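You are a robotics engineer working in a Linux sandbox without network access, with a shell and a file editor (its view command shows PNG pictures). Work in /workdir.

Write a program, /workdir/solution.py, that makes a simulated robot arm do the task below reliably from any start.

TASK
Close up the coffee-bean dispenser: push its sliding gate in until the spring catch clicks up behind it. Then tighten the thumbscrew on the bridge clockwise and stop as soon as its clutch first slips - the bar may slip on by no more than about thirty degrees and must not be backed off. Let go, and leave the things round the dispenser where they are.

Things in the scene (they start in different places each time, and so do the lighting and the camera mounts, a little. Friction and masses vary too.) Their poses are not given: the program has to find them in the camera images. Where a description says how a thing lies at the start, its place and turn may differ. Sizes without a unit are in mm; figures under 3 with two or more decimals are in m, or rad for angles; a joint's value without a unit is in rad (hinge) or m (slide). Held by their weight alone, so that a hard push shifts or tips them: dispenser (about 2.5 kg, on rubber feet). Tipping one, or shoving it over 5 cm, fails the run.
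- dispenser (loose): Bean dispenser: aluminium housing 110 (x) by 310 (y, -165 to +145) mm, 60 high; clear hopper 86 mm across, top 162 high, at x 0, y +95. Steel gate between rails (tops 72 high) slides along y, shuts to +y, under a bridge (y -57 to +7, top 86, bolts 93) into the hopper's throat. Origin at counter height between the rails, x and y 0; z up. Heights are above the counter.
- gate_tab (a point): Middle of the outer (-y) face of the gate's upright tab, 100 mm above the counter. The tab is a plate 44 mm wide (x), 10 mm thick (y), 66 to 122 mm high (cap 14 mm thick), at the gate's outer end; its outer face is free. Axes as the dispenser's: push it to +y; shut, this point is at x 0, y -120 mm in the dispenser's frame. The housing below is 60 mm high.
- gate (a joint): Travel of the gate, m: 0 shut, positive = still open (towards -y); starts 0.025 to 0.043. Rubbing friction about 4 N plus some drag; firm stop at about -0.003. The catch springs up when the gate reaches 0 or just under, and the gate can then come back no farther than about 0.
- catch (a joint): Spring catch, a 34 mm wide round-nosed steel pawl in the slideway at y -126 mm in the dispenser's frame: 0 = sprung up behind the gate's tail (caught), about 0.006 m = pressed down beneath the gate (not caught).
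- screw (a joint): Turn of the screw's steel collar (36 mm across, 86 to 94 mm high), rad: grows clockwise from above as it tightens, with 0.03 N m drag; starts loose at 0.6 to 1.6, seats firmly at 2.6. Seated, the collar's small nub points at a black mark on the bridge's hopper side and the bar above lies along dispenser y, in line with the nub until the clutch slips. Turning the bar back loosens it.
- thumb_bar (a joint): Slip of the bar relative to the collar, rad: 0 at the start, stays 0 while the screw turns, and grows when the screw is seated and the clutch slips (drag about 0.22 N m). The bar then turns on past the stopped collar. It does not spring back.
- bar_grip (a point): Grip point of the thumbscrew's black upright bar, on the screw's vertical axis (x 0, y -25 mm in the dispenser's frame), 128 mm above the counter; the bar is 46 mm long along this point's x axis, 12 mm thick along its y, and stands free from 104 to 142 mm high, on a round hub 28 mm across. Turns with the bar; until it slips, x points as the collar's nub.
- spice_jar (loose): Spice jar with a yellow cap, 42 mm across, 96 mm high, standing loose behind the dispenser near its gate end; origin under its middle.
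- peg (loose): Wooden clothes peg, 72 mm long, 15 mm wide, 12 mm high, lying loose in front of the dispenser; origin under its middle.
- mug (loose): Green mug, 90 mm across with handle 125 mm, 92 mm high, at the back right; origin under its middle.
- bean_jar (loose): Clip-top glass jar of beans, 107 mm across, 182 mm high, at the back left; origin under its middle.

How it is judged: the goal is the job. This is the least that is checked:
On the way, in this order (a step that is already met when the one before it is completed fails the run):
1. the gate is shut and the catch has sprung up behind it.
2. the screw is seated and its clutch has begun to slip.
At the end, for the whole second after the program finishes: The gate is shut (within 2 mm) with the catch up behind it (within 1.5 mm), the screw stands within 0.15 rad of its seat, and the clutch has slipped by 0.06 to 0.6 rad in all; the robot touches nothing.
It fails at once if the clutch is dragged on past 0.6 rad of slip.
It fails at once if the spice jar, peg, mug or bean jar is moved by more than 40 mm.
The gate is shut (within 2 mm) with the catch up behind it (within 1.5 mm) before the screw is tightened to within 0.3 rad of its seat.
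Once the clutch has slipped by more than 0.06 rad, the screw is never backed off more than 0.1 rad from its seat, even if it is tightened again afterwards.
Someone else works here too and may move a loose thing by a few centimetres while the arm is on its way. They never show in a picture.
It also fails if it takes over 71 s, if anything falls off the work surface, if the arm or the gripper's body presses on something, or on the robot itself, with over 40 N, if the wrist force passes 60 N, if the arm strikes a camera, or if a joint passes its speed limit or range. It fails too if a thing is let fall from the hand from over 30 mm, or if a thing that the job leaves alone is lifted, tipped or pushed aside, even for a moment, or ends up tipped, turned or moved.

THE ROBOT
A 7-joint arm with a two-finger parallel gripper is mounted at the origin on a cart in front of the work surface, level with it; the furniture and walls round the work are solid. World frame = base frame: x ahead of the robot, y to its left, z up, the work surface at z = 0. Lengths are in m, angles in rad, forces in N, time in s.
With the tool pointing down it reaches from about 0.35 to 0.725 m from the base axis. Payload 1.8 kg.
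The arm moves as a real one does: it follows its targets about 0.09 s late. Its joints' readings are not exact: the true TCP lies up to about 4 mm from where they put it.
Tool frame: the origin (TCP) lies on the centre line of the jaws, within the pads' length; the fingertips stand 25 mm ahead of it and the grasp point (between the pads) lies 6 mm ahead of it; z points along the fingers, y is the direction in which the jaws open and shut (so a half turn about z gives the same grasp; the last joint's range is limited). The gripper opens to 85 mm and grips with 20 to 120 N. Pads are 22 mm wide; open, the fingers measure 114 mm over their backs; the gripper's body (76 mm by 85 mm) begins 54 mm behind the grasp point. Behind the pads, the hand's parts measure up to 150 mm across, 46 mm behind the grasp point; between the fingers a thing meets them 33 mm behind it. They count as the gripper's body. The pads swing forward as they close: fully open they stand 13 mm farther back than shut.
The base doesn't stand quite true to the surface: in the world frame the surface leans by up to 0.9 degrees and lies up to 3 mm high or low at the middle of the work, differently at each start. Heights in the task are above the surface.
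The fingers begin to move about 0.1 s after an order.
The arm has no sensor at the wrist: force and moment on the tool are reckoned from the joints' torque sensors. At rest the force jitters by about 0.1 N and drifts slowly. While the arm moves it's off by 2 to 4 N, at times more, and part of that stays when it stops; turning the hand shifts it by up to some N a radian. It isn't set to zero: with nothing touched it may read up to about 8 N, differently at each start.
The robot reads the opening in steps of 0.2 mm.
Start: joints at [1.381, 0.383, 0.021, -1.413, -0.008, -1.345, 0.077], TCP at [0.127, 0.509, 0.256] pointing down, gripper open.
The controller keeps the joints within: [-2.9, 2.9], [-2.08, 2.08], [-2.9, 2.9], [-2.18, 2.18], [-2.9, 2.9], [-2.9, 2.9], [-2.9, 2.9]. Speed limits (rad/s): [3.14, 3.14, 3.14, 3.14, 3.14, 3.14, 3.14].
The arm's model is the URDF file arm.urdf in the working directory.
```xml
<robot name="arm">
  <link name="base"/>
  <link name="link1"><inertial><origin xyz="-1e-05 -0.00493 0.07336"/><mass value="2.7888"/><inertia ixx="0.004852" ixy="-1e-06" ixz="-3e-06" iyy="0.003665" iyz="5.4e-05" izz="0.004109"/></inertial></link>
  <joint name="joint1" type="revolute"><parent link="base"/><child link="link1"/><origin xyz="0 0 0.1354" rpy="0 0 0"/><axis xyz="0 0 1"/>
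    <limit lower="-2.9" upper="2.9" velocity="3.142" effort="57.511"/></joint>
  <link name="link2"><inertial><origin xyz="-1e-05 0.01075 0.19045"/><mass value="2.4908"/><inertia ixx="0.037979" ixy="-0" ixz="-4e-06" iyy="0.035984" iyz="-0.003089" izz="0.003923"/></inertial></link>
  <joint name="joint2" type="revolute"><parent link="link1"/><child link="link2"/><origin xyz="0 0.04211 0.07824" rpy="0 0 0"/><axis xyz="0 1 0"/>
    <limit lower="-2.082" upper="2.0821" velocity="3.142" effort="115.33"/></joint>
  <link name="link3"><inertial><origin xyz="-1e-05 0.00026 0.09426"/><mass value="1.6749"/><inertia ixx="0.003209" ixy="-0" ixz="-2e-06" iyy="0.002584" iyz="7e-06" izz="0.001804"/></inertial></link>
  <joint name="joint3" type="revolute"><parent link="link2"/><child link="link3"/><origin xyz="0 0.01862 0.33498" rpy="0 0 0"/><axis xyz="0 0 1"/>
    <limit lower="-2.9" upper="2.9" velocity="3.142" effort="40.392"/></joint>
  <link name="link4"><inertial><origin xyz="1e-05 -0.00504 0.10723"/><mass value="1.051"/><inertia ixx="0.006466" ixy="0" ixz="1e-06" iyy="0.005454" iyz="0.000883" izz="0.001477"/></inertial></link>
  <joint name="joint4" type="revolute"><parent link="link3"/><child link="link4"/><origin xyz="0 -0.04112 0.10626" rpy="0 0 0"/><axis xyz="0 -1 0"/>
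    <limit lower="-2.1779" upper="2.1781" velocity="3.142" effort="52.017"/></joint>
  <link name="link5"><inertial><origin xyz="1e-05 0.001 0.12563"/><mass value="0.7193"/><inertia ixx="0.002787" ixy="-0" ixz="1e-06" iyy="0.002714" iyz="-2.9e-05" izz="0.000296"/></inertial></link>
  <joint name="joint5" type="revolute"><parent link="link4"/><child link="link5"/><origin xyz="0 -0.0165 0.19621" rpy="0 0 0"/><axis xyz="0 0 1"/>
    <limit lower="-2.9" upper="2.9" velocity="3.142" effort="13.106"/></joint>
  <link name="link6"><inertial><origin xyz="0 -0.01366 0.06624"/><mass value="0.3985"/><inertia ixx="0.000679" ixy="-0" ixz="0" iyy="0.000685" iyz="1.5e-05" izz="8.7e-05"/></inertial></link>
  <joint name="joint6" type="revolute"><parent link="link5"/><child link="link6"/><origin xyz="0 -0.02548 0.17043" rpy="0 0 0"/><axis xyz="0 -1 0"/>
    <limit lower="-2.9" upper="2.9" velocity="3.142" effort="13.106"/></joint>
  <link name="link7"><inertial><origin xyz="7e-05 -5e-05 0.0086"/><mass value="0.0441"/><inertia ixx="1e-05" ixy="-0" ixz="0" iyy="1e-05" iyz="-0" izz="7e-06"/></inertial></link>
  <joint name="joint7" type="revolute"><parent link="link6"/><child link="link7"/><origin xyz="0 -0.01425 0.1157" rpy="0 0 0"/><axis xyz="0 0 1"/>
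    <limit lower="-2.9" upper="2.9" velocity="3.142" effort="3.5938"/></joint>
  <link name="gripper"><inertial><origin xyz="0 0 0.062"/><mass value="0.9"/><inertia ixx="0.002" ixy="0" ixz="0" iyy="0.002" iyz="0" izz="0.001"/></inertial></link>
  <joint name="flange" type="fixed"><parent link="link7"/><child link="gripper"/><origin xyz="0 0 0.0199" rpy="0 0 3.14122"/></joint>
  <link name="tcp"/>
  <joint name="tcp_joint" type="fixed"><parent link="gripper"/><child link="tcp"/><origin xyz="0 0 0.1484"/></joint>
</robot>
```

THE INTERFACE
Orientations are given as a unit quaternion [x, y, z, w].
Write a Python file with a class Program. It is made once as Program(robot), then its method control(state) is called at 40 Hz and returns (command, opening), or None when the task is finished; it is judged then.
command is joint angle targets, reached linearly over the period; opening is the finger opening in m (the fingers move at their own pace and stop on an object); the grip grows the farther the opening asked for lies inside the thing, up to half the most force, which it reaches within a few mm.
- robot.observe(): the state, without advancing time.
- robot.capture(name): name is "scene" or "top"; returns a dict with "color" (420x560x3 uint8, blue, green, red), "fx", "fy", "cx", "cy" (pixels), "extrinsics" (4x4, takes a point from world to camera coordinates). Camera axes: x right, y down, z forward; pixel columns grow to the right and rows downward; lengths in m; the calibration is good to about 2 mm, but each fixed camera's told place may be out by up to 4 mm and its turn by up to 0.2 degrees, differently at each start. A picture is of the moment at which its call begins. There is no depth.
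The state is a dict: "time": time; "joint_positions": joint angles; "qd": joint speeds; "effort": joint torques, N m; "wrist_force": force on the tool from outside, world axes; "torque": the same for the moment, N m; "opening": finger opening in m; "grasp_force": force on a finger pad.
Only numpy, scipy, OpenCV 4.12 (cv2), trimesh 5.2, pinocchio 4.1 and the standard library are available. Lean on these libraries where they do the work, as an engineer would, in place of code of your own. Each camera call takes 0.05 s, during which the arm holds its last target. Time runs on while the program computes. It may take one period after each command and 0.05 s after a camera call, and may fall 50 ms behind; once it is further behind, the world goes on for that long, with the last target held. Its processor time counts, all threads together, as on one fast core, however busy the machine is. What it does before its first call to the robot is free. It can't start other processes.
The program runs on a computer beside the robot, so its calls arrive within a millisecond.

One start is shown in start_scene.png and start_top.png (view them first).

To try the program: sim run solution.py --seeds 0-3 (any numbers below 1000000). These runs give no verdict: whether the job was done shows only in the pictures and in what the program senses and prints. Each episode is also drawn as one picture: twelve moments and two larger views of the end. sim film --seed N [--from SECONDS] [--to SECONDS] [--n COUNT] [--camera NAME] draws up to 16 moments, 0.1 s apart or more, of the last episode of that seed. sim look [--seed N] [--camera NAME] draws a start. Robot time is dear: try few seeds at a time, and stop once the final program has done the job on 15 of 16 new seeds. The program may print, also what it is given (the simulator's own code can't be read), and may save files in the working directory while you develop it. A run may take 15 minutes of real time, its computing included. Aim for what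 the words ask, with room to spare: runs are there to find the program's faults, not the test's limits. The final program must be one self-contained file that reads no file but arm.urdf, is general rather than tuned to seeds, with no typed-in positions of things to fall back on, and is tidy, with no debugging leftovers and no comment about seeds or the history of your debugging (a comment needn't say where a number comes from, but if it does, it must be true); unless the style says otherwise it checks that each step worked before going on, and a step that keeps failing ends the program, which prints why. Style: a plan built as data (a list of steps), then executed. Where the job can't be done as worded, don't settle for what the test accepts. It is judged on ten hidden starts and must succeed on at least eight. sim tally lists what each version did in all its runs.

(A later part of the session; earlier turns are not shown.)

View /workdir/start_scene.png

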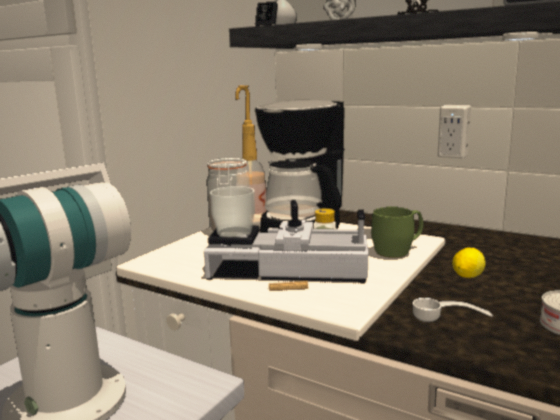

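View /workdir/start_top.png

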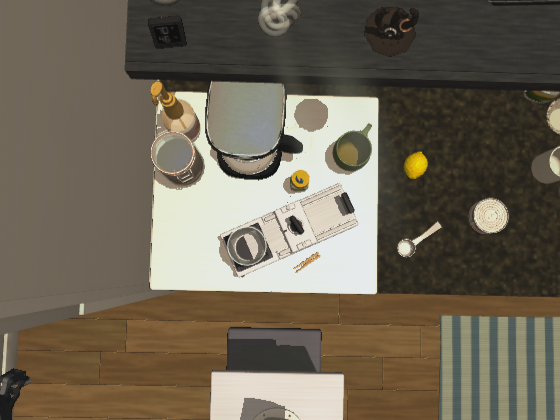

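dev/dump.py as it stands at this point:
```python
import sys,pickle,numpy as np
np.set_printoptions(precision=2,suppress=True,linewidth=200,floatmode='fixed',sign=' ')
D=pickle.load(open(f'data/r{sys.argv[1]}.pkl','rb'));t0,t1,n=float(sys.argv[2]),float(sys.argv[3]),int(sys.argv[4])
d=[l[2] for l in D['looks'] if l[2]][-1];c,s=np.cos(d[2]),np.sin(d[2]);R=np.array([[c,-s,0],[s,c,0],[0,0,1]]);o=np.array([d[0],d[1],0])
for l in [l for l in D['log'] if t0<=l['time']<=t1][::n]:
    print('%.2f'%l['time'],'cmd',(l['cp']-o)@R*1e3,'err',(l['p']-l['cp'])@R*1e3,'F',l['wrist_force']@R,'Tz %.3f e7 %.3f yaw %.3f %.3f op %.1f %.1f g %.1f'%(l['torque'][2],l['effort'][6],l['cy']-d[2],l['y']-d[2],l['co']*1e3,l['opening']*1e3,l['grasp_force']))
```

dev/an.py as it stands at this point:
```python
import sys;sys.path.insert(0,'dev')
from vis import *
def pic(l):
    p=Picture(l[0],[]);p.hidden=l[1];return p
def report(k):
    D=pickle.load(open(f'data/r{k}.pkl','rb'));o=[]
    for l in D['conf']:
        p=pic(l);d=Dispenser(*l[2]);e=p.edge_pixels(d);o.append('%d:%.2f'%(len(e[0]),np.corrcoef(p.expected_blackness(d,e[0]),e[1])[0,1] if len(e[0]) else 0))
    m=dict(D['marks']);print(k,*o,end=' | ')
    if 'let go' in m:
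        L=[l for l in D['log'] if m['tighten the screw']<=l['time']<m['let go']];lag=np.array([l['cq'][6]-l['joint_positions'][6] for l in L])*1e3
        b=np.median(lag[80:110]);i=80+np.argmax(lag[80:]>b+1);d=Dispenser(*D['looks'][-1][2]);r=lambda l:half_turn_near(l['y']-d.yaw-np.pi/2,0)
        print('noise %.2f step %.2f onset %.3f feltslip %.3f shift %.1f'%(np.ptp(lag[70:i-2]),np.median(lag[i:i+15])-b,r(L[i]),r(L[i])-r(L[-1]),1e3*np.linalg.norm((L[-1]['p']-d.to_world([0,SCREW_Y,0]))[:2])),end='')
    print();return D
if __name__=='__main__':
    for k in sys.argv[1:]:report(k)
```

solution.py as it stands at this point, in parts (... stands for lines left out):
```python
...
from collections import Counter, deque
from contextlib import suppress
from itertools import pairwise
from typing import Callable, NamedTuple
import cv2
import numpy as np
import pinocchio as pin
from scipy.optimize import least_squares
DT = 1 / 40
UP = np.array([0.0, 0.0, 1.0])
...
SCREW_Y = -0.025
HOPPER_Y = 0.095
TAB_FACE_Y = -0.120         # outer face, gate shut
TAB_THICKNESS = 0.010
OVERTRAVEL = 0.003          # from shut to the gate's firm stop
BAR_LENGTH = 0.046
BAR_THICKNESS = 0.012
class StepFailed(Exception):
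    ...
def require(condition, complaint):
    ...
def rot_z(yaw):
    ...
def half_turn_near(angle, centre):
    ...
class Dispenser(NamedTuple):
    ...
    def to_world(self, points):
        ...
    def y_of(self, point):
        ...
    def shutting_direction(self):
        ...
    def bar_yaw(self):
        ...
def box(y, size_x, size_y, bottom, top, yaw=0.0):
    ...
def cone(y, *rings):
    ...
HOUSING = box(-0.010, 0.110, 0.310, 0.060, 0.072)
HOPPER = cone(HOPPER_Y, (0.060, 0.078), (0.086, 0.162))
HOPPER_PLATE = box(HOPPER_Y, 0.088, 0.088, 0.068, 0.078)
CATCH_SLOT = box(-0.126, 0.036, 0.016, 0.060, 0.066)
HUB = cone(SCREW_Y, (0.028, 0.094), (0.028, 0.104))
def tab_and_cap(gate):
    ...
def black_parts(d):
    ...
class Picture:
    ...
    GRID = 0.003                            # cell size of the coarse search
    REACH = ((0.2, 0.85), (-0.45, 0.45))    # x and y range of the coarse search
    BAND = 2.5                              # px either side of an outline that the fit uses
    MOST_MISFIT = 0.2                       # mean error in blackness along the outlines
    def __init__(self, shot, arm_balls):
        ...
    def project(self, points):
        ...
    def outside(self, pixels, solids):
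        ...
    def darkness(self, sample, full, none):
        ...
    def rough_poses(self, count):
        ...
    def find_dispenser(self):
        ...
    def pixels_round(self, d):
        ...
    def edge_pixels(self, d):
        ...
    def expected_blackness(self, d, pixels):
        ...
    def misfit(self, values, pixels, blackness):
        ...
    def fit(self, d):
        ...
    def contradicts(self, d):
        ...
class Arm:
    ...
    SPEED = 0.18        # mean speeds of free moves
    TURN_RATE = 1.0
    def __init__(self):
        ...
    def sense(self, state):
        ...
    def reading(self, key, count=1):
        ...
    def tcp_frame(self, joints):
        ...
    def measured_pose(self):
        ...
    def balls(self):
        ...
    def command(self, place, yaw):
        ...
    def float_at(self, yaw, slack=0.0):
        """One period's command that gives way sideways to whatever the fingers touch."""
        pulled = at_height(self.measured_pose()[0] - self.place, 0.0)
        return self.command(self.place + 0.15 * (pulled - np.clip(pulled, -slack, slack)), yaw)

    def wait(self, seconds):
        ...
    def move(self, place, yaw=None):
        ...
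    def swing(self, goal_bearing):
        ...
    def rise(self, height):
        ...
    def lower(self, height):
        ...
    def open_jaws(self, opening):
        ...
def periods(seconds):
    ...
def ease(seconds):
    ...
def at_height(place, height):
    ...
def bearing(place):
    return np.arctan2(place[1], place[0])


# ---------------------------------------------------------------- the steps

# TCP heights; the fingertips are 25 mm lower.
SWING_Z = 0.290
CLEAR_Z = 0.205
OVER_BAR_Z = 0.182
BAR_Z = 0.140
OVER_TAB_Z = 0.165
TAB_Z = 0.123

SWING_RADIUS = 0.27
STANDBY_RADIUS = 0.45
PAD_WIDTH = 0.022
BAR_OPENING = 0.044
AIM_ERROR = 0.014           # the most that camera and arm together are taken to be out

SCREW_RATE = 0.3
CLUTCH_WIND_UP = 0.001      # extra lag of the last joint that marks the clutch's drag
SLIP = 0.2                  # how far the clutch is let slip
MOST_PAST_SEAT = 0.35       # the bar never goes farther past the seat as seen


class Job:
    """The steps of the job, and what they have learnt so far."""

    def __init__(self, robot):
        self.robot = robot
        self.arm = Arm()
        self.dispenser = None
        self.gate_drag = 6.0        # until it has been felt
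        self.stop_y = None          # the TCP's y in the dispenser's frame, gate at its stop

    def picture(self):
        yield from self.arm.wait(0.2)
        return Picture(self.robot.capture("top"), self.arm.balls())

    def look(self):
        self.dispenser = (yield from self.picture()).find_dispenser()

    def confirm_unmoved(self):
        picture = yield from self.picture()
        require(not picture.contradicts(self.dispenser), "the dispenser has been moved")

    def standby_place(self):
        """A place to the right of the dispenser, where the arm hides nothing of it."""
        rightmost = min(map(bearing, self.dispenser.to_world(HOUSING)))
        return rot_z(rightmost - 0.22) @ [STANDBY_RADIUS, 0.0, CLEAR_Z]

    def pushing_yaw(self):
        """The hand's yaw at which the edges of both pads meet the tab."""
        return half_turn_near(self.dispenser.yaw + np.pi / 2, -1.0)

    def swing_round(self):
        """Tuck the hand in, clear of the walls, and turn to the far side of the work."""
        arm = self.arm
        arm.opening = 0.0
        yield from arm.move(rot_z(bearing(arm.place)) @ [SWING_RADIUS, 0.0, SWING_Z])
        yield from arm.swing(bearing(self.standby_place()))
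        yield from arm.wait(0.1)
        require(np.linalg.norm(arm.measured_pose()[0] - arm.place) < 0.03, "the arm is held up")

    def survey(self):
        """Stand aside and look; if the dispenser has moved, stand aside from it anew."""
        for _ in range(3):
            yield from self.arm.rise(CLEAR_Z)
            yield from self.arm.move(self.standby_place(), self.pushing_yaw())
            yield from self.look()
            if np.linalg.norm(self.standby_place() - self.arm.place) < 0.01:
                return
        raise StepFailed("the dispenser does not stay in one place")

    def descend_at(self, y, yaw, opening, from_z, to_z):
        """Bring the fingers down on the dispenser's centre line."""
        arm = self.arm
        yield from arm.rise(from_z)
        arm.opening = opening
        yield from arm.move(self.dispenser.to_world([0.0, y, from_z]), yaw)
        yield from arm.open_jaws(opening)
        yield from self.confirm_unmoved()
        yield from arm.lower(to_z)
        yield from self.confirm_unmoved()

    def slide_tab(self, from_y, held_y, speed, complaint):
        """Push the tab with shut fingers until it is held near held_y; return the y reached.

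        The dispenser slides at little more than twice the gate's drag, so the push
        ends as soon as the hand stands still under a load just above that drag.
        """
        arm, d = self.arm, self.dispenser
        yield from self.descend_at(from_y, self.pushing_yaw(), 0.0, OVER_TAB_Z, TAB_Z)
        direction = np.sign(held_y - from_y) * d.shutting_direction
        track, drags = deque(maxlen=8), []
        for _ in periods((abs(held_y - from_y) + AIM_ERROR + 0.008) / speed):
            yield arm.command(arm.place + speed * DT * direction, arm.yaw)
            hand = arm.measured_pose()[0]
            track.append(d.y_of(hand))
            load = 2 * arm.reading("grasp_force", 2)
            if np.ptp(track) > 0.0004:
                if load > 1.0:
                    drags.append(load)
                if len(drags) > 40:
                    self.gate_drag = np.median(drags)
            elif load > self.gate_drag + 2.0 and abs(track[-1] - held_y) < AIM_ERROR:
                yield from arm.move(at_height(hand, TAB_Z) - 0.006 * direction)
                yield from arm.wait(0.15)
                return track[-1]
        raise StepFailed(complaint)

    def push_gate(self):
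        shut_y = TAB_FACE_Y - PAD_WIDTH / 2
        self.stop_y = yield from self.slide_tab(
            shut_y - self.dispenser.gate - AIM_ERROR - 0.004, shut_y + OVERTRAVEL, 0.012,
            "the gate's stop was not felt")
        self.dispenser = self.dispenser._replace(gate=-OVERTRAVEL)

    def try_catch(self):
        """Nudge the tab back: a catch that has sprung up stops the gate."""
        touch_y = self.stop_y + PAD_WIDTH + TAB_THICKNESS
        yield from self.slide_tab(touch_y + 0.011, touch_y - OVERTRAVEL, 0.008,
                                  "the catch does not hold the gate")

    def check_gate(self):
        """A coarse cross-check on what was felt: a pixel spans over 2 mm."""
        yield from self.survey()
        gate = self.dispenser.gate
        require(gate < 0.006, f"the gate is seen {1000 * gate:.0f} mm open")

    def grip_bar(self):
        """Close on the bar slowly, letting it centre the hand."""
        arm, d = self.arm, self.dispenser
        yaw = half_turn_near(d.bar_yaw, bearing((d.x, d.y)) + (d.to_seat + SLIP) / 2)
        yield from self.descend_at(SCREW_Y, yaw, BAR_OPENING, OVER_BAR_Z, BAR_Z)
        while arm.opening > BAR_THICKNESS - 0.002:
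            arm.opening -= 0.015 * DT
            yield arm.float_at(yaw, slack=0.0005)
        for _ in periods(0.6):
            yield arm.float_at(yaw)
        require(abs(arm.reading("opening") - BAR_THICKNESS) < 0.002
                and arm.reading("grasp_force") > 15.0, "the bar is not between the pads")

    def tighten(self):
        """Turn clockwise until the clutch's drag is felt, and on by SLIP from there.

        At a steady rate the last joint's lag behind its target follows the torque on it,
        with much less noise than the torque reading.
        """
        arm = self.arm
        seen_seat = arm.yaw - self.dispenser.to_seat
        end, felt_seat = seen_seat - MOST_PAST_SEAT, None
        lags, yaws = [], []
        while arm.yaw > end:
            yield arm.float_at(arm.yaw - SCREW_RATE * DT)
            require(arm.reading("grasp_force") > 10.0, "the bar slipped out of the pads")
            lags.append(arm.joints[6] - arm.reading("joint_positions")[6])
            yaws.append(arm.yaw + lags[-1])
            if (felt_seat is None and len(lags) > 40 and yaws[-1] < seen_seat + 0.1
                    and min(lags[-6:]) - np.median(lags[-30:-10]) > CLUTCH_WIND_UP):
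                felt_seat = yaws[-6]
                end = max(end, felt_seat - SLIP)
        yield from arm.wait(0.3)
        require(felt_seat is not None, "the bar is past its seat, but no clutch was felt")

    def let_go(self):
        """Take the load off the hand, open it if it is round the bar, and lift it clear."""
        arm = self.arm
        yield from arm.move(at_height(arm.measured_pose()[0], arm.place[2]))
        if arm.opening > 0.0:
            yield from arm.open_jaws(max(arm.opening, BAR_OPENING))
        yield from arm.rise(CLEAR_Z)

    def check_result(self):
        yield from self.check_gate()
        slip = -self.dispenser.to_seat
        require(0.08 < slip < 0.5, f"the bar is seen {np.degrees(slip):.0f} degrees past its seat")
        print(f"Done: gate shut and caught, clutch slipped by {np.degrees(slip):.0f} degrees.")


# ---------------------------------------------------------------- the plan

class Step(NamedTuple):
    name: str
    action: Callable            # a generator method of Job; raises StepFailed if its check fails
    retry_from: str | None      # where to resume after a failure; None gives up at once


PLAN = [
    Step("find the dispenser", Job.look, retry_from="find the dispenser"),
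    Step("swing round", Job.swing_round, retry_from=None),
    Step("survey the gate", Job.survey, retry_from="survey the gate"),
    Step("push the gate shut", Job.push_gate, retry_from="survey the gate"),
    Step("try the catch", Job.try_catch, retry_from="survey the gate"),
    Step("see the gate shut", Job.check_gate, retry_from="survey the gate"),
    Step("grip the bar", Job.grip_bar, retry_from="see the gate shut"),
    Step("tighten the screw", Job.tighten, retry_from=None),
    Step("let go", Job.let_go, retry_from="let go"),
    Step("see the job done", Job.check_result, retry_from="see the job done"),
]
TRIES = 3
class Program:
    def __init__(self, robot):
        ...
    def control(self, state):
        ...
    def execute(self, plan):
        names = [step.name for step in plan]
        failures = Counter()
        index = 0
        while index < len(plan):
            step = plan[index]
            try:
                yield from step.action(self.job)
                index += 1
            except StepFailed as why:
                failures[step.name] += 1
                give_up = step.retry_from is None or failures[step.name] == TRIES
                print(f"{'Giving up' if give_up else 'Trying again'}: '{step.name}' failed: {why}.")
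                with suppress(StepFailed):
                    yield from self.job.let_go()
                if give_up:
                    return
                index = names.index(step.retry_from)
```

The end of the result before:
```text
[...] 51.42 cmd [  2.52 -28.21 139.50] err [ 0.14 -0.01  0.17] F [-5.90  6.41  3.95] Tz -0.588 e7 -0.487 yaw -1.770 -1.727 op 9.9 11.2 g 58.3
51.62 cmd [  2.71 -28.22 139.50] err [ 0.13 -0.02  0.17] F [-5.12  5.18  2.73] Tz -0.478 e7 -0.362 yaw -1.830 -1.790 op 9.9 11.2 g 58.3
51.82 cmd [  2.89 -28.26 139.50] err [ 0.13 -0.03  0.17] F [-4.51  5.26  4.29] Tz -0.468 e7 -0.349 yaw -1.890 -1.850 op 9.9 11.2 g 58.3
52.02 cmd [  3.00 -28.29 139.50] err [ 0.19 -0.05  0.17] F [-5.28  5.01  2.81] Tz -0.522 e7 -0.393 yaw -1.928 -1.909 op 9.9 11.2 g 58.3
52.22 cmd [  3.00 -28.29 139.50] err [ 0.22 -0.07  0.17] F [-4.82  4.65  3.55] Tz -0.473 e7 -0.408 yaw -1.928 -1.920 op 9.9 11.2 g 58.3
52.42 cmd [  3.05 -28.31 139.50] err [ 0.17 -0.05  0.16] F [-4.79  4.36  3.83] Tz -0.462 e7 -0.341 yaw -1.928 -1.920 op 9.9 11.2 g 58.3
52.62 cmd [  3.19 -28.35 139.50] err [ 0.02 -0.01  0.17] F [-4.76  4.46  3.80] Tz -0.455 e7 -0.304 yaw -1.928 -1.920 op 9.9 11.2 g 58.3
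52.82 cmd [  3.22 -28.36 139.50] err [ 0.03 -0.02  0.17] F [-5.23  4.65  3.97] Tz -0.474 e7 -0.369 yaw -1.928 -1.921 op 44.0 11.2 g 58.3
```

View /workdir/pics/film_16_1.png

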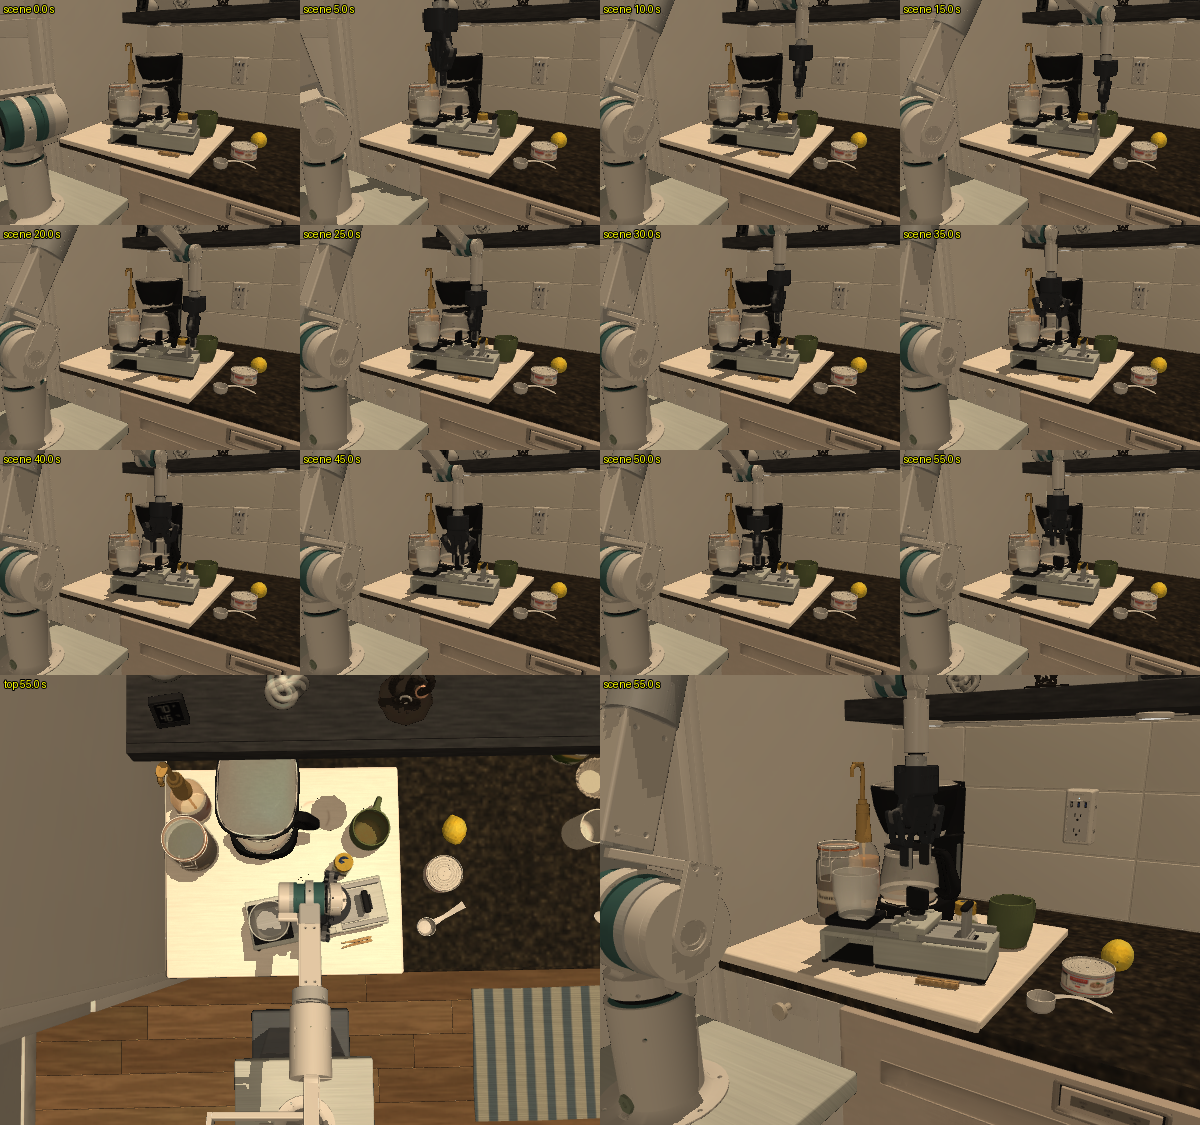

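```bash
cd /workdir; python3 - <<'E'
s=open('solution.py').read()
a=s.index('    def tighten(');b=s.index('    def let_go(')
s=s[:a]+'''    def tighten(self):
        """Turn clockwise to the seat, and on by SLIP from there.

        When the clutch takes up, the last joint's lag behind its target jumps, far more
        clearly than the torque reading does. If that is missed, the seat as seen stands.
        """
        arm = self.arm
        seat, felt = arm.yaw - self.dispenser.to_seat, False
        lags = []
        while arm.yaw > seat - SLIP:
            yield arm.float_at(arm.yaw - SCREW_RATE * DT)
            require(arm.reading("grasp_force") > 10.0, "the bar slipped out of the pads")
            lags.append(arm.joints[6] - arm.reading("joint_positions")[6])
            bar_yaw = arm.yaw + lags[-1]
            jumped = len(lags) > 20 and lags[-1] - lags[-3] > CLUTCH_JUMP
            if jumped and not felt and abs(bar_yaw - seat) < SEAT_ERROR:
                seat, felt = bar_yaw, True
        yield from arm.wait(0.3)
        require(abs(arm.joints[6] - arm.reading("joint_positions")[6]) < 0.05,
                "the bar did not turn all the way")
        if not felt:
            print("The clutch was not felt; the turn was ended by the seat as seen.")

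'''+s[b:]
s=s.replace("CLUTCH_WIND_UP = 0.001      # extra lag of the last joint that marks the clutch's drag","CLUTCH_JUMP = 0.0008        # sudden extra lag of the last joint that marks the seat")
s=s.replace("MOST_PAST_SEAT = 0.35       # the bar never goes farther past the seat as seen","SEAT_ERROR = 0.08           # the most that the seat as seen is taken to be out")
s=s.replace('''                yield from arm.move(at_height(hand, TAB_Z) - 0.006 * direction)
''','''                yield arm.command(at_height(hand, TAB_Z), arm.yaw)
                yield from arm.move(arm.place - 0.006 * direction)
''')
s=s.replace('''        print(f"Done: gate shut and caught, clutch slipped by {np.degrees(slip):.0f} degrees.")''','''        print(f"Done: the catch holds the gate, seen at {1000 * self.dispenser.gate:+.1f} mm; "
              f"the bar is seen {np.degrees(slip):.0f} degrees past its seat.")''')
s=s.replace('Job.tighten, retry_from=None','Job.tighten, retry_from="see the gate shut"').replace('retry_from="see the job done"','retry_from="see the gate shut"')
s=s.replace("TRIES = 3\n","TRIES = 3\nLAST_RETRY_TIME = 50.0\n")
s=s.replace("give_up = step.retry_from is None or failures[step.name] == TRIES","""give_up = (step.retry_from is None or failures[step.name] == TRIES
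                           or self.job.arm.reading("time") > LAST_RETRY_TIME)""")
s=s.replace("The dispenser slides at little more than twice the gate's drag, so","The dispenser may slide at about twice the gate's drag, so")
open('solution.py','w').write(s)
import sys;sys.path.insert(0,'dev')
from an import *
for k in '286978 730217 800927 228903 729645'.split():
    D=pickle.load(open(f'data/r{k}.pkl','rb'));m=dict(D['marks']);d=Dispenser(*D['looks'][-1][2])
    L=[l for l in D['log'] if m['tighten the screw']<=l['time']<m.get('let go',52.3)];g=np.array([a['cq'][6]-b['joint_positions'][6] for a,b in zip(L,L[1:])])
    print(k,[(round(float(half_turn_near(L[i]['cy']+g[i]-d.yaw-np.pi/2,0)),3),round(float(g[i]-g[i-2])*1e3,1)) for i in range(20,len(g)) if g[i]-g[i-2]>CLUTCH_JUMP])
E
time sim run solution.py --seeds 100-105
```

```text
286978 [(-0.009, 1.8), (-0.016, 2.3)]
730217 [(-0.011, 0.8), (-0.017, 2.3), (-0.024, 1.5)]
800927 [(-0.004, 1.4), (-0.011, 2.3), (-0.018, 1.0)]
228903 [(-0.017, 1.4), (-0.023, 2.2)]
729645 [(-0.019, 1.7), (-0.026, 2.2)]
seed 100: ran (46.3 s, 3.92 s of it while the program computed)
  peaks (forces smoothed over 0.04 s; joint_speed as a share of its limit): {'wrist_N': 8.51, 'joint_speed': 0.62}
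  printed:
    Done: the catch holds the gate, seen at +0.6 mm; the bar is seen 11 degrees past its seat.
seed 101: ran (45.97 s, 3.77 s of it while the program computed)
  peaks (forces smoothed over 0.04 s; joint_speed as a share of its limit): {'wrist_N': 7.16, 'joint_speed': 0.59}
  printed:
    Done: the catch holds the gate, seen at -0.1 mm; the bar is seen 11 degrees past its seat.
seed 102: ran (44.11 s, 3.91 s of it while the program computed)
  peaks (forces smoothed over 0.04 s; joint_speed as a share of its limit): {'wrist_N': 9.97, 'joint_speed': 0.62}
  printed:
    Done: the catch holds the gate, seen at -1.0 mm; the bar is seen 13 degrees past its seat.
seed 103: ran (42.1 s, 3.9 s of it while the program computed)
  peaks (forces smoothed over 0.04 s; joint_speed as a share of its limit): {'wrist_N': 9.87, 'joint_speed': 0.59}
  printed:
    Done: the catch holds the gate, seen at -0.5 mm; the bar is seen 9 degrees past its seat.
seed 104: ran (43.49 s, 3.67 s of it while the program computed)
  peaks (forces smoothed over 0.04 s; joint_speed as a share of its limit): {'wrist_N': 9.75, 'joint_speed': 0.62}
  printed:
    Done: the catch holds the gate, seen at -0.0 mm; the bar is seen 10 degrees past its seat.
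seed 105: ran (42.67 s, 3.77 s of it while the program computed)
  peaks (forces smoothed over 0.04 s; joint_speed as a share of its limit): {'wrist_N': 14.88, 'joint_speed': 0.62}
  printed:
    Done: the catch holds the gate, seen at +0.4 mm; the bar is seen 12 degrees past its seat.
seed 100 drawn, picture: /workdir/pics/film_22_100.png
seed 101 drawn, picture: /workdir/pics/film_22_101.png
seed 102 drawn, picture: /workdir/pics/film_22_102.png
seed 103 drawn, picture: /workdir/pics/film_22_103.png
seed 104 drawn, picture: /workdir/pics/film_22_104.png
seed 105 drawn, picture: /workdir/pics/film_22_105.png
6 run

real	2m1.088s
user	0m0.037s
sys	0m0.000s
```

View /workdir/pics/film_22_105.png

```bash
cd /workdir; cat solution.py dev/log.py > try4.py; sim run try4.py --seeds 105 | tee /tmp/o; k=$(awk '/ log /{print $2}' /tmp/o); python3 dev/an.py $k; python3 dev/dump.py $k 30 40 10
```

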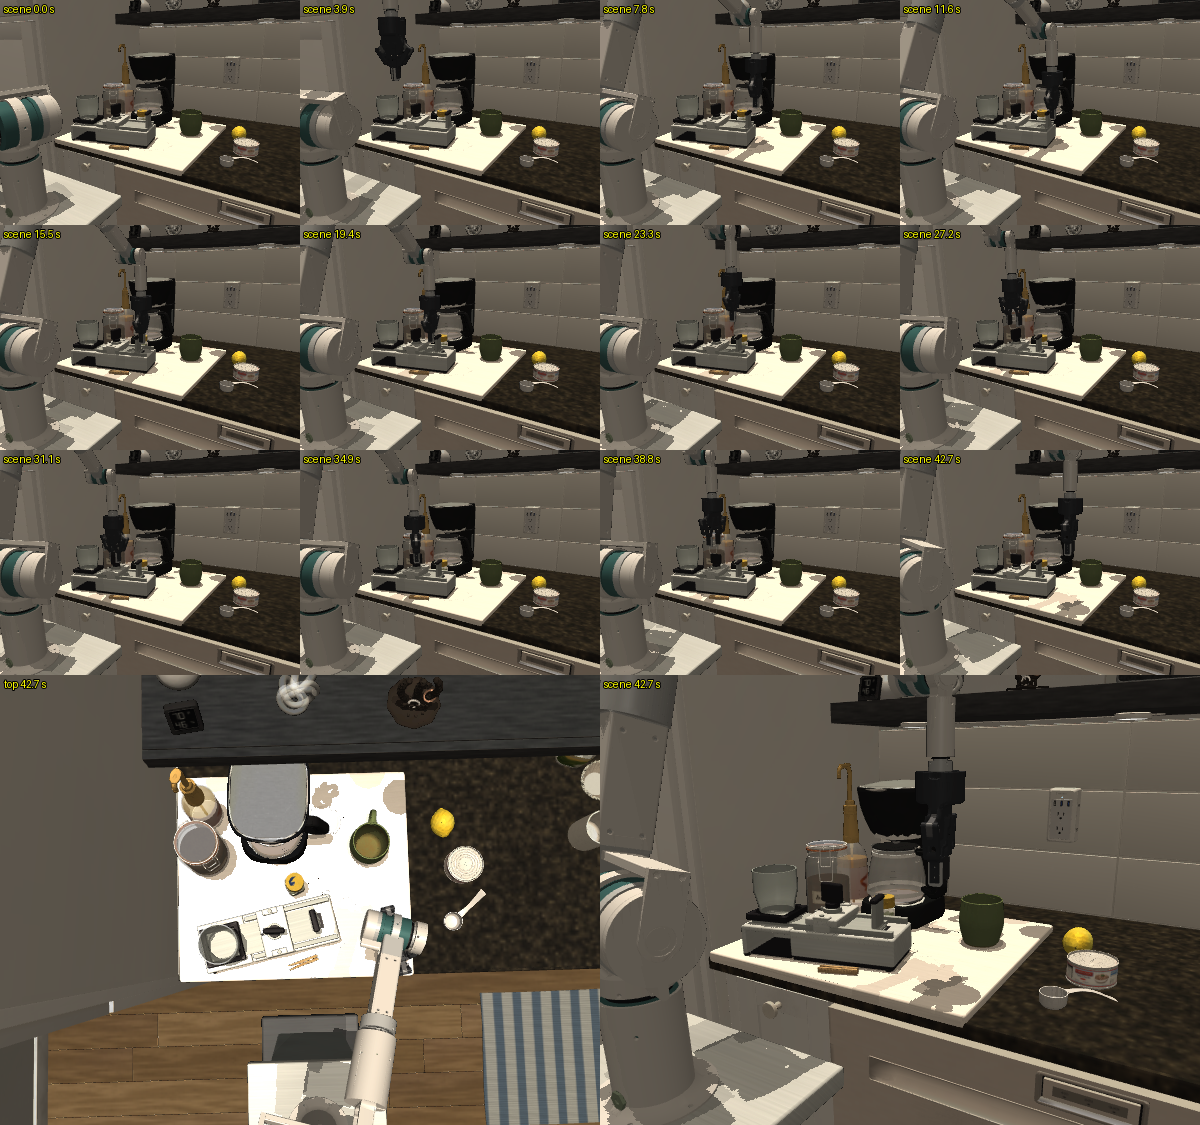

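```text
seed 105: ran (42.64 s, 3.69 s of it while the program computed)
  peaks (forces smoothed over 0.04 s; joint_speed as a share of its limit): {'wrist_N': 14.88, 'joint_speed': 0.62}
  printed:
    saw [0.4497, 0.1152, 0.2166, 0.0378, 1.1936] mis 0.07
    saw [0.4497, 0.1152, 0.217, 0.0382, 1.1933] mis 0.07
    held -0.1342 expected -0.1280 drag 4.8
    held -0.1063 expected -0.1052 drag 4.8
    saw [0.4497, 0.1152, 0.2175, 0.0007, 1.1923] mis 0.07
    saw [0.4497, 0.1154, 0.2178, 0.0004, -0.2086] mis 0.07
    Done: the catch holds the gate, seen at +0.4 mm; the bar is seen 12 degrees past its seat.
    log 698448
seed 105 drawn, picture: /workdir/pics/film_23_105.png
1 run
698448 748:0.95 748:0.95 455:0.96 455:0.96 265:0.98 276:0.97 | noise 0.07 step 1.97 onset -0.013 feltslip 0.204 shift 9.2
30.02 cmd [ -0.06 -25.14 139.50] err [ 0.02  0.05 -0.01] F [ 3.47 -4.75  2.55] Tz -0.121 e7 0.076 yaw -0.379 -0.379 op 36.9 38.8 g 0.0
30.27 cmd [ -0.06 -25.14 139.50] err [ 0.04 -0.03  0.01] F [ 3.43 -5.53  1.40] Tz -0.227 e7 -0.152 yaw -0.379 -0.379 op 33.1 35.1 g 0.0
30.52 cmd [ -0.06 -25.14 139.50] err [ 0.02  0.04 -0.01] F [ 3.18 -5.96  1.60] Tz -0.327 e7 -0.254 yaw -0.379 -0.379 op 29.4 31.2 g 0.0
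30.77 cmd [ -0.06 -25.14 139.50] err [ 0.03 -0.02  0.00] F [ 3.09 -6.06  1.56] Tz -0.336 e7 -0.218 yaw -0.379 -0.379 op 25.6 27.6 g 0.0
31.02 cmd [ -0.11 -25.36 139.50] err [-0.40 -0.93  0.05] F [ 4.73 -7.20  1.16] Tz -0.177 e7 -0.040 yaw -0.379 -0.380 op 21.9 23.9 g 0.0
31.27 cmd [ -0.42 -26.75 139.50] err [-0.46 -1.39 -0.17] F [ 3.75 -6.22  2.86] Tz -0.127 e7 -0.178 yaw -0.379 -0.383 op 18.1 20.1 g 0.1
31.52 cmd [ -0.79 -28.41 139.50] err [-0.42 -1.42 -0.30] F [ 2.58 -6.67  4.63] Tz -0.058 e7 -0.196 yaw -0.379 -0.381 op 14.4 16.4 g 0.9
31.77 cmd [ -1.18 -30.21 139.50] err [-0.42 -1.52 -0.60] F [ 3.34 -7.22  3.34] Tz -0.057 e7 -0.264 yaw -0.379 -0.382 op 10.6 12.5 g 0.9
32.02 cmd [ -1.56 -31.65 139.50] err [-0.13 -0.42 -0.51] F [ 2.09 -5.61  4.79] Tz 0.001 e7 -0.134 yaw -0.379 -0.382 op 9.9 11.2 g 58.3
32.27 cmd [ -1.70 -32.00 139.50] err [-0.05 -0.09 -0.46] F [ 3.16 -5.65  2.85] Tz 0.083 e7 -0.080 yaw -0.379 -0.382 op 9.9 11.2 g 58.3
32.52 cmd [ -1.76 -32.07 139.50] err [-0.02 -0.01 -0.43] F [ 3.32 -5.57  0.96] Tz 0.091 e7 0.185 yaw -0.409 -0.382 op 9.9 11.2 g 58.3
32.77 cmd [ -1.80 -32.13 139.50] err [-0.03 -0.05 -0.40] F [ 2.36 -6.71 -1.54] Tz -0.113 e7 -0.010 yaw -0.484 -0.449 op 9.9 11.2 g 58.3
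33.02 cmd [ -1.87 -32.25 139.50] err [-0.04 -0.08 -0.38] F [ 3.20 -5.96 -1.69] Tz 0.202 e7 0.304 yaw -0.559 -0.525 op 9.9 11.2 g 58.3
33.27 cmd [ -1.95 -32.39 139.50] err [-0.05 -0.08 -0.35] F [ 3.46 -5.14 -2.65] Tz 0.430 e7 0.619 yaw -0.634 -0.602 op 9.9 11.2 g 58.3
33.52 cmd [ -2.05 -32.51 139.50] err [-0.06 -0.07 -0.34] F [ 3.82 -6.97 -2.82] Tz 0.424 e7 0.598 yaw -0.709 -0.677 op 9.9 11.2 g 58.3
33.77 cmd [ -2.15 -32.63 139.50] err [-0.06 -0.06 -0.32] F [ 4.43 -7.96 -6.42] Tz 0.523 e7 0.638 yaw -0.784 -0.752 op 9.9 11.2 g 58.3
34.02 cmd [ -2.25 -32.74 139.50] err [-0.06 -0.06 -0.31] F [ 3.36 -7.59 -6.11] Tz 0.442 e7 0.560 yaw -0.859 -0.827 op 9.9 11.2 g 58.3
34.27 cmd [ -2.36 -32.85 139.50] err [-0.07 -0.06 -0.29] F [ 4.76 -8.63 -4.66] Tz 0.757 e7 0.989 yaw -0.934 -0.902 op 9.9 11.2 g 58.3
34.52 cmd [ -2.49 -32.94 139.50] err [-0.07 -0.05 -0.29] F [ 3.08 -9.57 -6.30] Tz 0.496 e7 0.626 yaw -1.009 -0.977 op 9.9 11.2 g 58.3
34.77 cmd [ -2.61 -33.02 139.50] err [-0.07 -0.05 -0.27] F [ 3.89 -9.65 -8.04] Tz 0.725 e7 0.814 yaw -1.084 -1.052 op 9.9 11.2 g 58.3
35.02 cmd [ -2.75 -33.10 139.50] err [-0.07 -0.04 -0.26] F [ 3.05 -7.63 -7.66] Tz 0.662 e7 0.797 yaw -1.159 -1.127 op 9.9 11.2 g 58.3
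35.27 cmd [ -2.88 -33.17 139.50] err [-0.08 -0.04 -0.26] F [  2.48 -10.48  -6.48] Tz 0.683 e7 0.850 yaw -1.234 -1.202 op 9.9 11.2 g 58.3
35.52 cmd [ -3.03 -33.22 139.50] err [-0.08 -0.03 -0.25] F [  0.90 -10.70  -7.68] Tz 0.468 e7 0.618 yaw -1.309 -1.277 op 9.9 11.2 g 58.3
35.77 cmd [ -3.17 -33.27 139.50] err [-0.09 -0.02 -0.25] F [  1.97 -10.37  -7.01] Tz 0.779 e7 0.895 yaw -1.384 -1.352 op 9.9 11.2 g 58.3
36.02 cmd [ -3.32 -33.30 139.50] err [-0.08 -0.01 -0.24] F [  2.25 -10.17  -9.35] Tz 0.926 e7 1.057 yaw -1.459 -1.427 op 9.9 11.2 g 58.3
36.27 cmd [ -3.47 -33.32 139.50] err [-0.08 -0.01 -0.23] F [  2.26 -10.00  -8.78] Tz 1.030 e7 1.147 yaw -1.534 -1.502 op 9.9 11.2 g 58.3
36.52 cmd [ -3.62 -33.34 139.50] err [-0.09 -0.01 -0.22] F [  1.85 -10.40 -10.24] Tz 1.071 e7 1.170 yaw -1.609 -1.577 op 9.9 11.2 g 58.3
36.77 cmd [ -3.70 -33.21 139.50] err [-0.08  0.02 -0.21] F [  1.52 -10.07  -8.99] Tz 1.269 e7 1.337 yaw -1.684 -1.643 op 9.9 11.2 g 58.3
37.02 cmd [ -3.83 -33.18 139.50] err [-0.09 -0.01 -0.20] F [  0.51 -10.35 -10.63] Tz 1.248 e7 1.322 yaw -1.759 -1.720 op 9.9 11.2 g 58.3
37.27 cmd [ -3.89 -33.18 139.50] err [-0.18 -0.03 -0.19] F [  1.01 -11.46  -9.14] Tz 1.469 e7 1.572 yaw -1.789 -1.783 op 9.9 11.2 g 58.3
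37.52 cmd [ -3.90 -33.18 139.50] err [-0.20 -0.08 -0.19] F [  0.93 -12.06  -9.92] Tz 1.563 e7 1.670 yaw -1.789 -1.788 op 9.9 11.2 g 58.3
37.77 cmd [ -4.05 -33.23 139.50] err [-0.05 -0.04 -0.17] F [  0.88 -11.98 -11.29] Tz 1.537 e7 1.577 yaw -1.789 -1.789 op 9.9 11.2 g 58.3
38.02 cmd [ -4.10 -33.25 139.50] err [-0.04 -0.01 -0.16] F [  1.05 -12.01 -11.61] Tz 1.579 e7 1.634 yaw -1.789 -1.789 op 44.0 11.2 g 58.3
38.27 cmd [ -4.10 -33.25 139.50] err [ 1.07  9.10  1.86] F [-0.72 -7.75  2.89] Tz 0.995 e7 0.809 yaw -1.789 -1.796 op 44.0 39.4 g 0.0
38.52 cmd [ -4.10 -33.25 169.33] err [ -0.43   6.14 -19.87] F [-2.03 -7.48  0.47] Tz 0.643 e7 0.539 yaw -1.789 -1.790 op 44.0 44.0 g 0.0
38.77 cmd [ -4.10 -33.25 204.93] err [ 0.09  5.83 -6.88] F [-2.85 -7.37  1.44] Tz 0.463 e7 0.348 yaw -1.789 -1.788 op 44.0 44.0 g 0.0
39.02 cmd [ -6.98 -41.25 205.00] err [  2.41  10.47   0.55] F [-0.07 -7.58  1.68] Tz 0.979 e7 0.838 yaw -1.781 -1.784 op 44.0 44.0 g 0.0
39.27 cmd [-23.45 -86.90 205.00] err [ 12.11  26.44   1.49] F [-2.15 -6.21  3.18] Tz 0.449 e7 0.355 yaw -1.737 -1.757 op 44.0 44.0 g 0.0
39.52 cmd [ -50.37 -161.52  205.00] err [ 15.73  34.11   1.73] F [-0.80 -6.82  1.41] Tz 0.672 e7 0.575 yaw -1.665 -1.690 op 44.0 44.0 g 0.0
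39.77 cmd [ -74.42 -228.19  205.00] err [  9.89  23.39   1.71] F [ 0.09 -8.57  3.40] Tz 0.913 e7 0.854 yaw -1.601 -1.625 op 44.0 44.0 g 0.0
```

```bash
cd /workdir; python3 - <<'E'
s=open('solution.py').read()
s=s.replace("gives way sideways to whatever","gives way to whatever").replace("pulled = at_height(self.measured_pose()[0] - self.place, 0.0)","pulled = self.measured_pose()[0] - self.place")
s=s.replace("        self.stop_y = None          # the TCP's y in the dispenser's frame, gate at its stop","        self.y_offset = 0.0         # along the dispenser: where it is felt less where it is seen")
s=s.replace('''        shut_y = TAB_FACE_Y - PAD_WIDTH / 2
        self.stop_y = yield from self.slide_tab(
            shut_y - self.dispenser.gate - AIM_ERROR - 0.004, shut_y + OVERTRAVEL, 0.012,
            "the gate's stop was not felt")
''','''        touch_y = STOP_Y - OVERTRAVEL - self.dispenser.gate
        felt_y = yield from self.slide_tab(touch_y - AIM_ERROR - 0.004, STOP_Y, 0.012,
                                           "the gate's stop was not felt")
        self.y_offset = felt_y - STOP_Y
''').replace("touch_y = self.stop_y + PAD","touch_y = STOP_Y + self.y_offset + PAD").replace("descend_at(SCREW_Y, yaw","descend_at(SCREW_Y + self.y_offset, yaw")
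s=s.replace("BAR_OPENING = 0.044\n","STOP_Y = TAB_FACE_Y + OVERTRAVEL - PAD_WIDTH / 2    # the TCP's y with the gate at its stop\nBAR_OPENING = 0.044\n")
open('solution.py','w').write(s)
s=open('dev/an.py').read()
s=s.replace("    print();return D","""        R=[l for l in D['log'] if l['time']>=m['let go']];i=next(i for i,l in enumerate(R) if l['grasp_force']<1);Q=rot_z(d.yaw)
        print(' release dF',np.round((R[i-3]['wrist_force']-R[i+5]['wrist_force'])@Q,1),'jump',np.round((R[i+5]['p']-R[i-3]['p'])@Q*1e3,1),end='')
    print();return D""")
open('dev/an.py','w').write(s)
E
python3 dev/an.py 286978 730217 800927 228903 698448
cat solution.py dev/log.py > try4.py; (sim run try4.py --seeds 105; sim run try4.py --seeds 4) | tee /tmp/o; python3 dev/an.py $(awk '/ log /{print $2}' /tmp/o)
```

```text
286978 775:0.93 775:0.94 474:0.94 480:0.94 333:0.96 341:0.96 | noise 0.12 step 2.26 onset -0.009 feltslip 0.189 shift 4.5 release dF [0.9 1.6 7.5] jump [ 0.4 -6.  -0.7]
730217 755:0.95 755:0.95 650:0.79 609:0.78 525:0.76 558:0.81 | noise 0.31 step 2.08 onset -0.014 feltslip 0.204 shift 7.8 release dF [1.1 0.8 7.6] jump [-1.1 -0.5 -1.2]
800927 756:0.96 756:0.96 516:0.96 534:0.94 324:0.95 337:0.92 | noise 0.08 step 2.32 onset -0.005 feltslip 0.203 shift 1.9 release dF [-0.2  0.3  5.4] jump [-1.2 -1.8 -1.2]
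228903 749:0.96 749:0.96 461:0.96 494:0.96 338:0.97 359:0.94 | noise 0.37 step 1.47 onset -0.016 feltslip 0.205 shift 1.3 release dF [-2.1  3.   5.4] jump [ 0.1 -0.5 -0.8]
698448 748:0.95 748:0.95 455:0.96 455:0.96 265:0.98 276:0.97 | noise 0.07 step 1.97 onset -0.013 feltslip 0.204 shift 9.2 release dF [  1.6  -4.7 -13.5] jump [ 1.4 10.5  1.8]
seed 105: ran (42.63 s, 3.71 s of it while the program computed)
  peaks (forces smoothed over 0.04 s; joint_speed as a share of its limit): {'wrist_N': 11.19, 'joint_speed': 0.62}
  printed:
    saw [0.4497, 0.1152, 0.2166, 0.0378, 1.1936] mis 0.07
    saw [0.4497, 0.1152, 0.217, 0.0382, 1.1933] mis 0.07
    held -0.1342 expected -0.1280 drag 4.8
    held -0.1063 expected -0.1052 drag 4.8
    saw [0.4497, 0.1152, 0.2175, 0.0007, 1.1923] mis 0.07
    saw [0.4497, 0.1154, 0.2177, 0.0004, -0.1989] mis 0.07
    Done: the catch holds the gate, seen at +0.4 mm; the bar is seen 11 degrees past its seat.
    log 698448
seed 105 drawn, picture: /workdir/pics/film_24_105.png
1 run
seed 4: ran (44.18 s, 3.88 s of it while the program computed)
  peaks (forces smoothed over 0.04 s; joint_speed as a share of its limit): {'wrist_N': 7.84, 'joint_speed': 0.61}
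  printed:
    saw [0.4883, -0.0552, -0.1923, 0.0378, 1.3214] mis 0.10
    saw [0.4883, -0.0552, -0.1923, 0.0379, 1.3214] mis 0.10
    held -0.1288 expected -0.1280 drag 4.8
    held -0.1009 expected -0.0998 drag 4.8
    saw [0.4883, -0.0552, -0.1922, 0.0005, 1.3215] mis 0.06
    saw [0.4882, -0.0553, -0.1925, 0.0002, -0.1957] mis 0.06
    Done: the catch holds the gate, seen at +0.2 mm; the bar is seen 11 degrees past its seat.
    log 730217
seed 4 drawn, picture: /workdir/pics/film_25_4.png
1 run
698448 748:0.95 748:0.95 455:0.96 455:0.96 238:0.97 263:0.97 | noise 0.17 step 2.51 onset -0.012 feltslip 0.196 shift 10.5 release dF [-0.6 -1.5  9.6] jump [ 0.3  0.4 -1.2]
730217 753:0.95 753:0.95 546:0.95 502:0.95 272:0.95 278:0.94 | noise 0.29 step 2.08 onset -0.014 feltslip 0.204 shift 7.7 release dF [-2.6  1.2  5.9] jump [-1.7 -1.2 -1.1]
```

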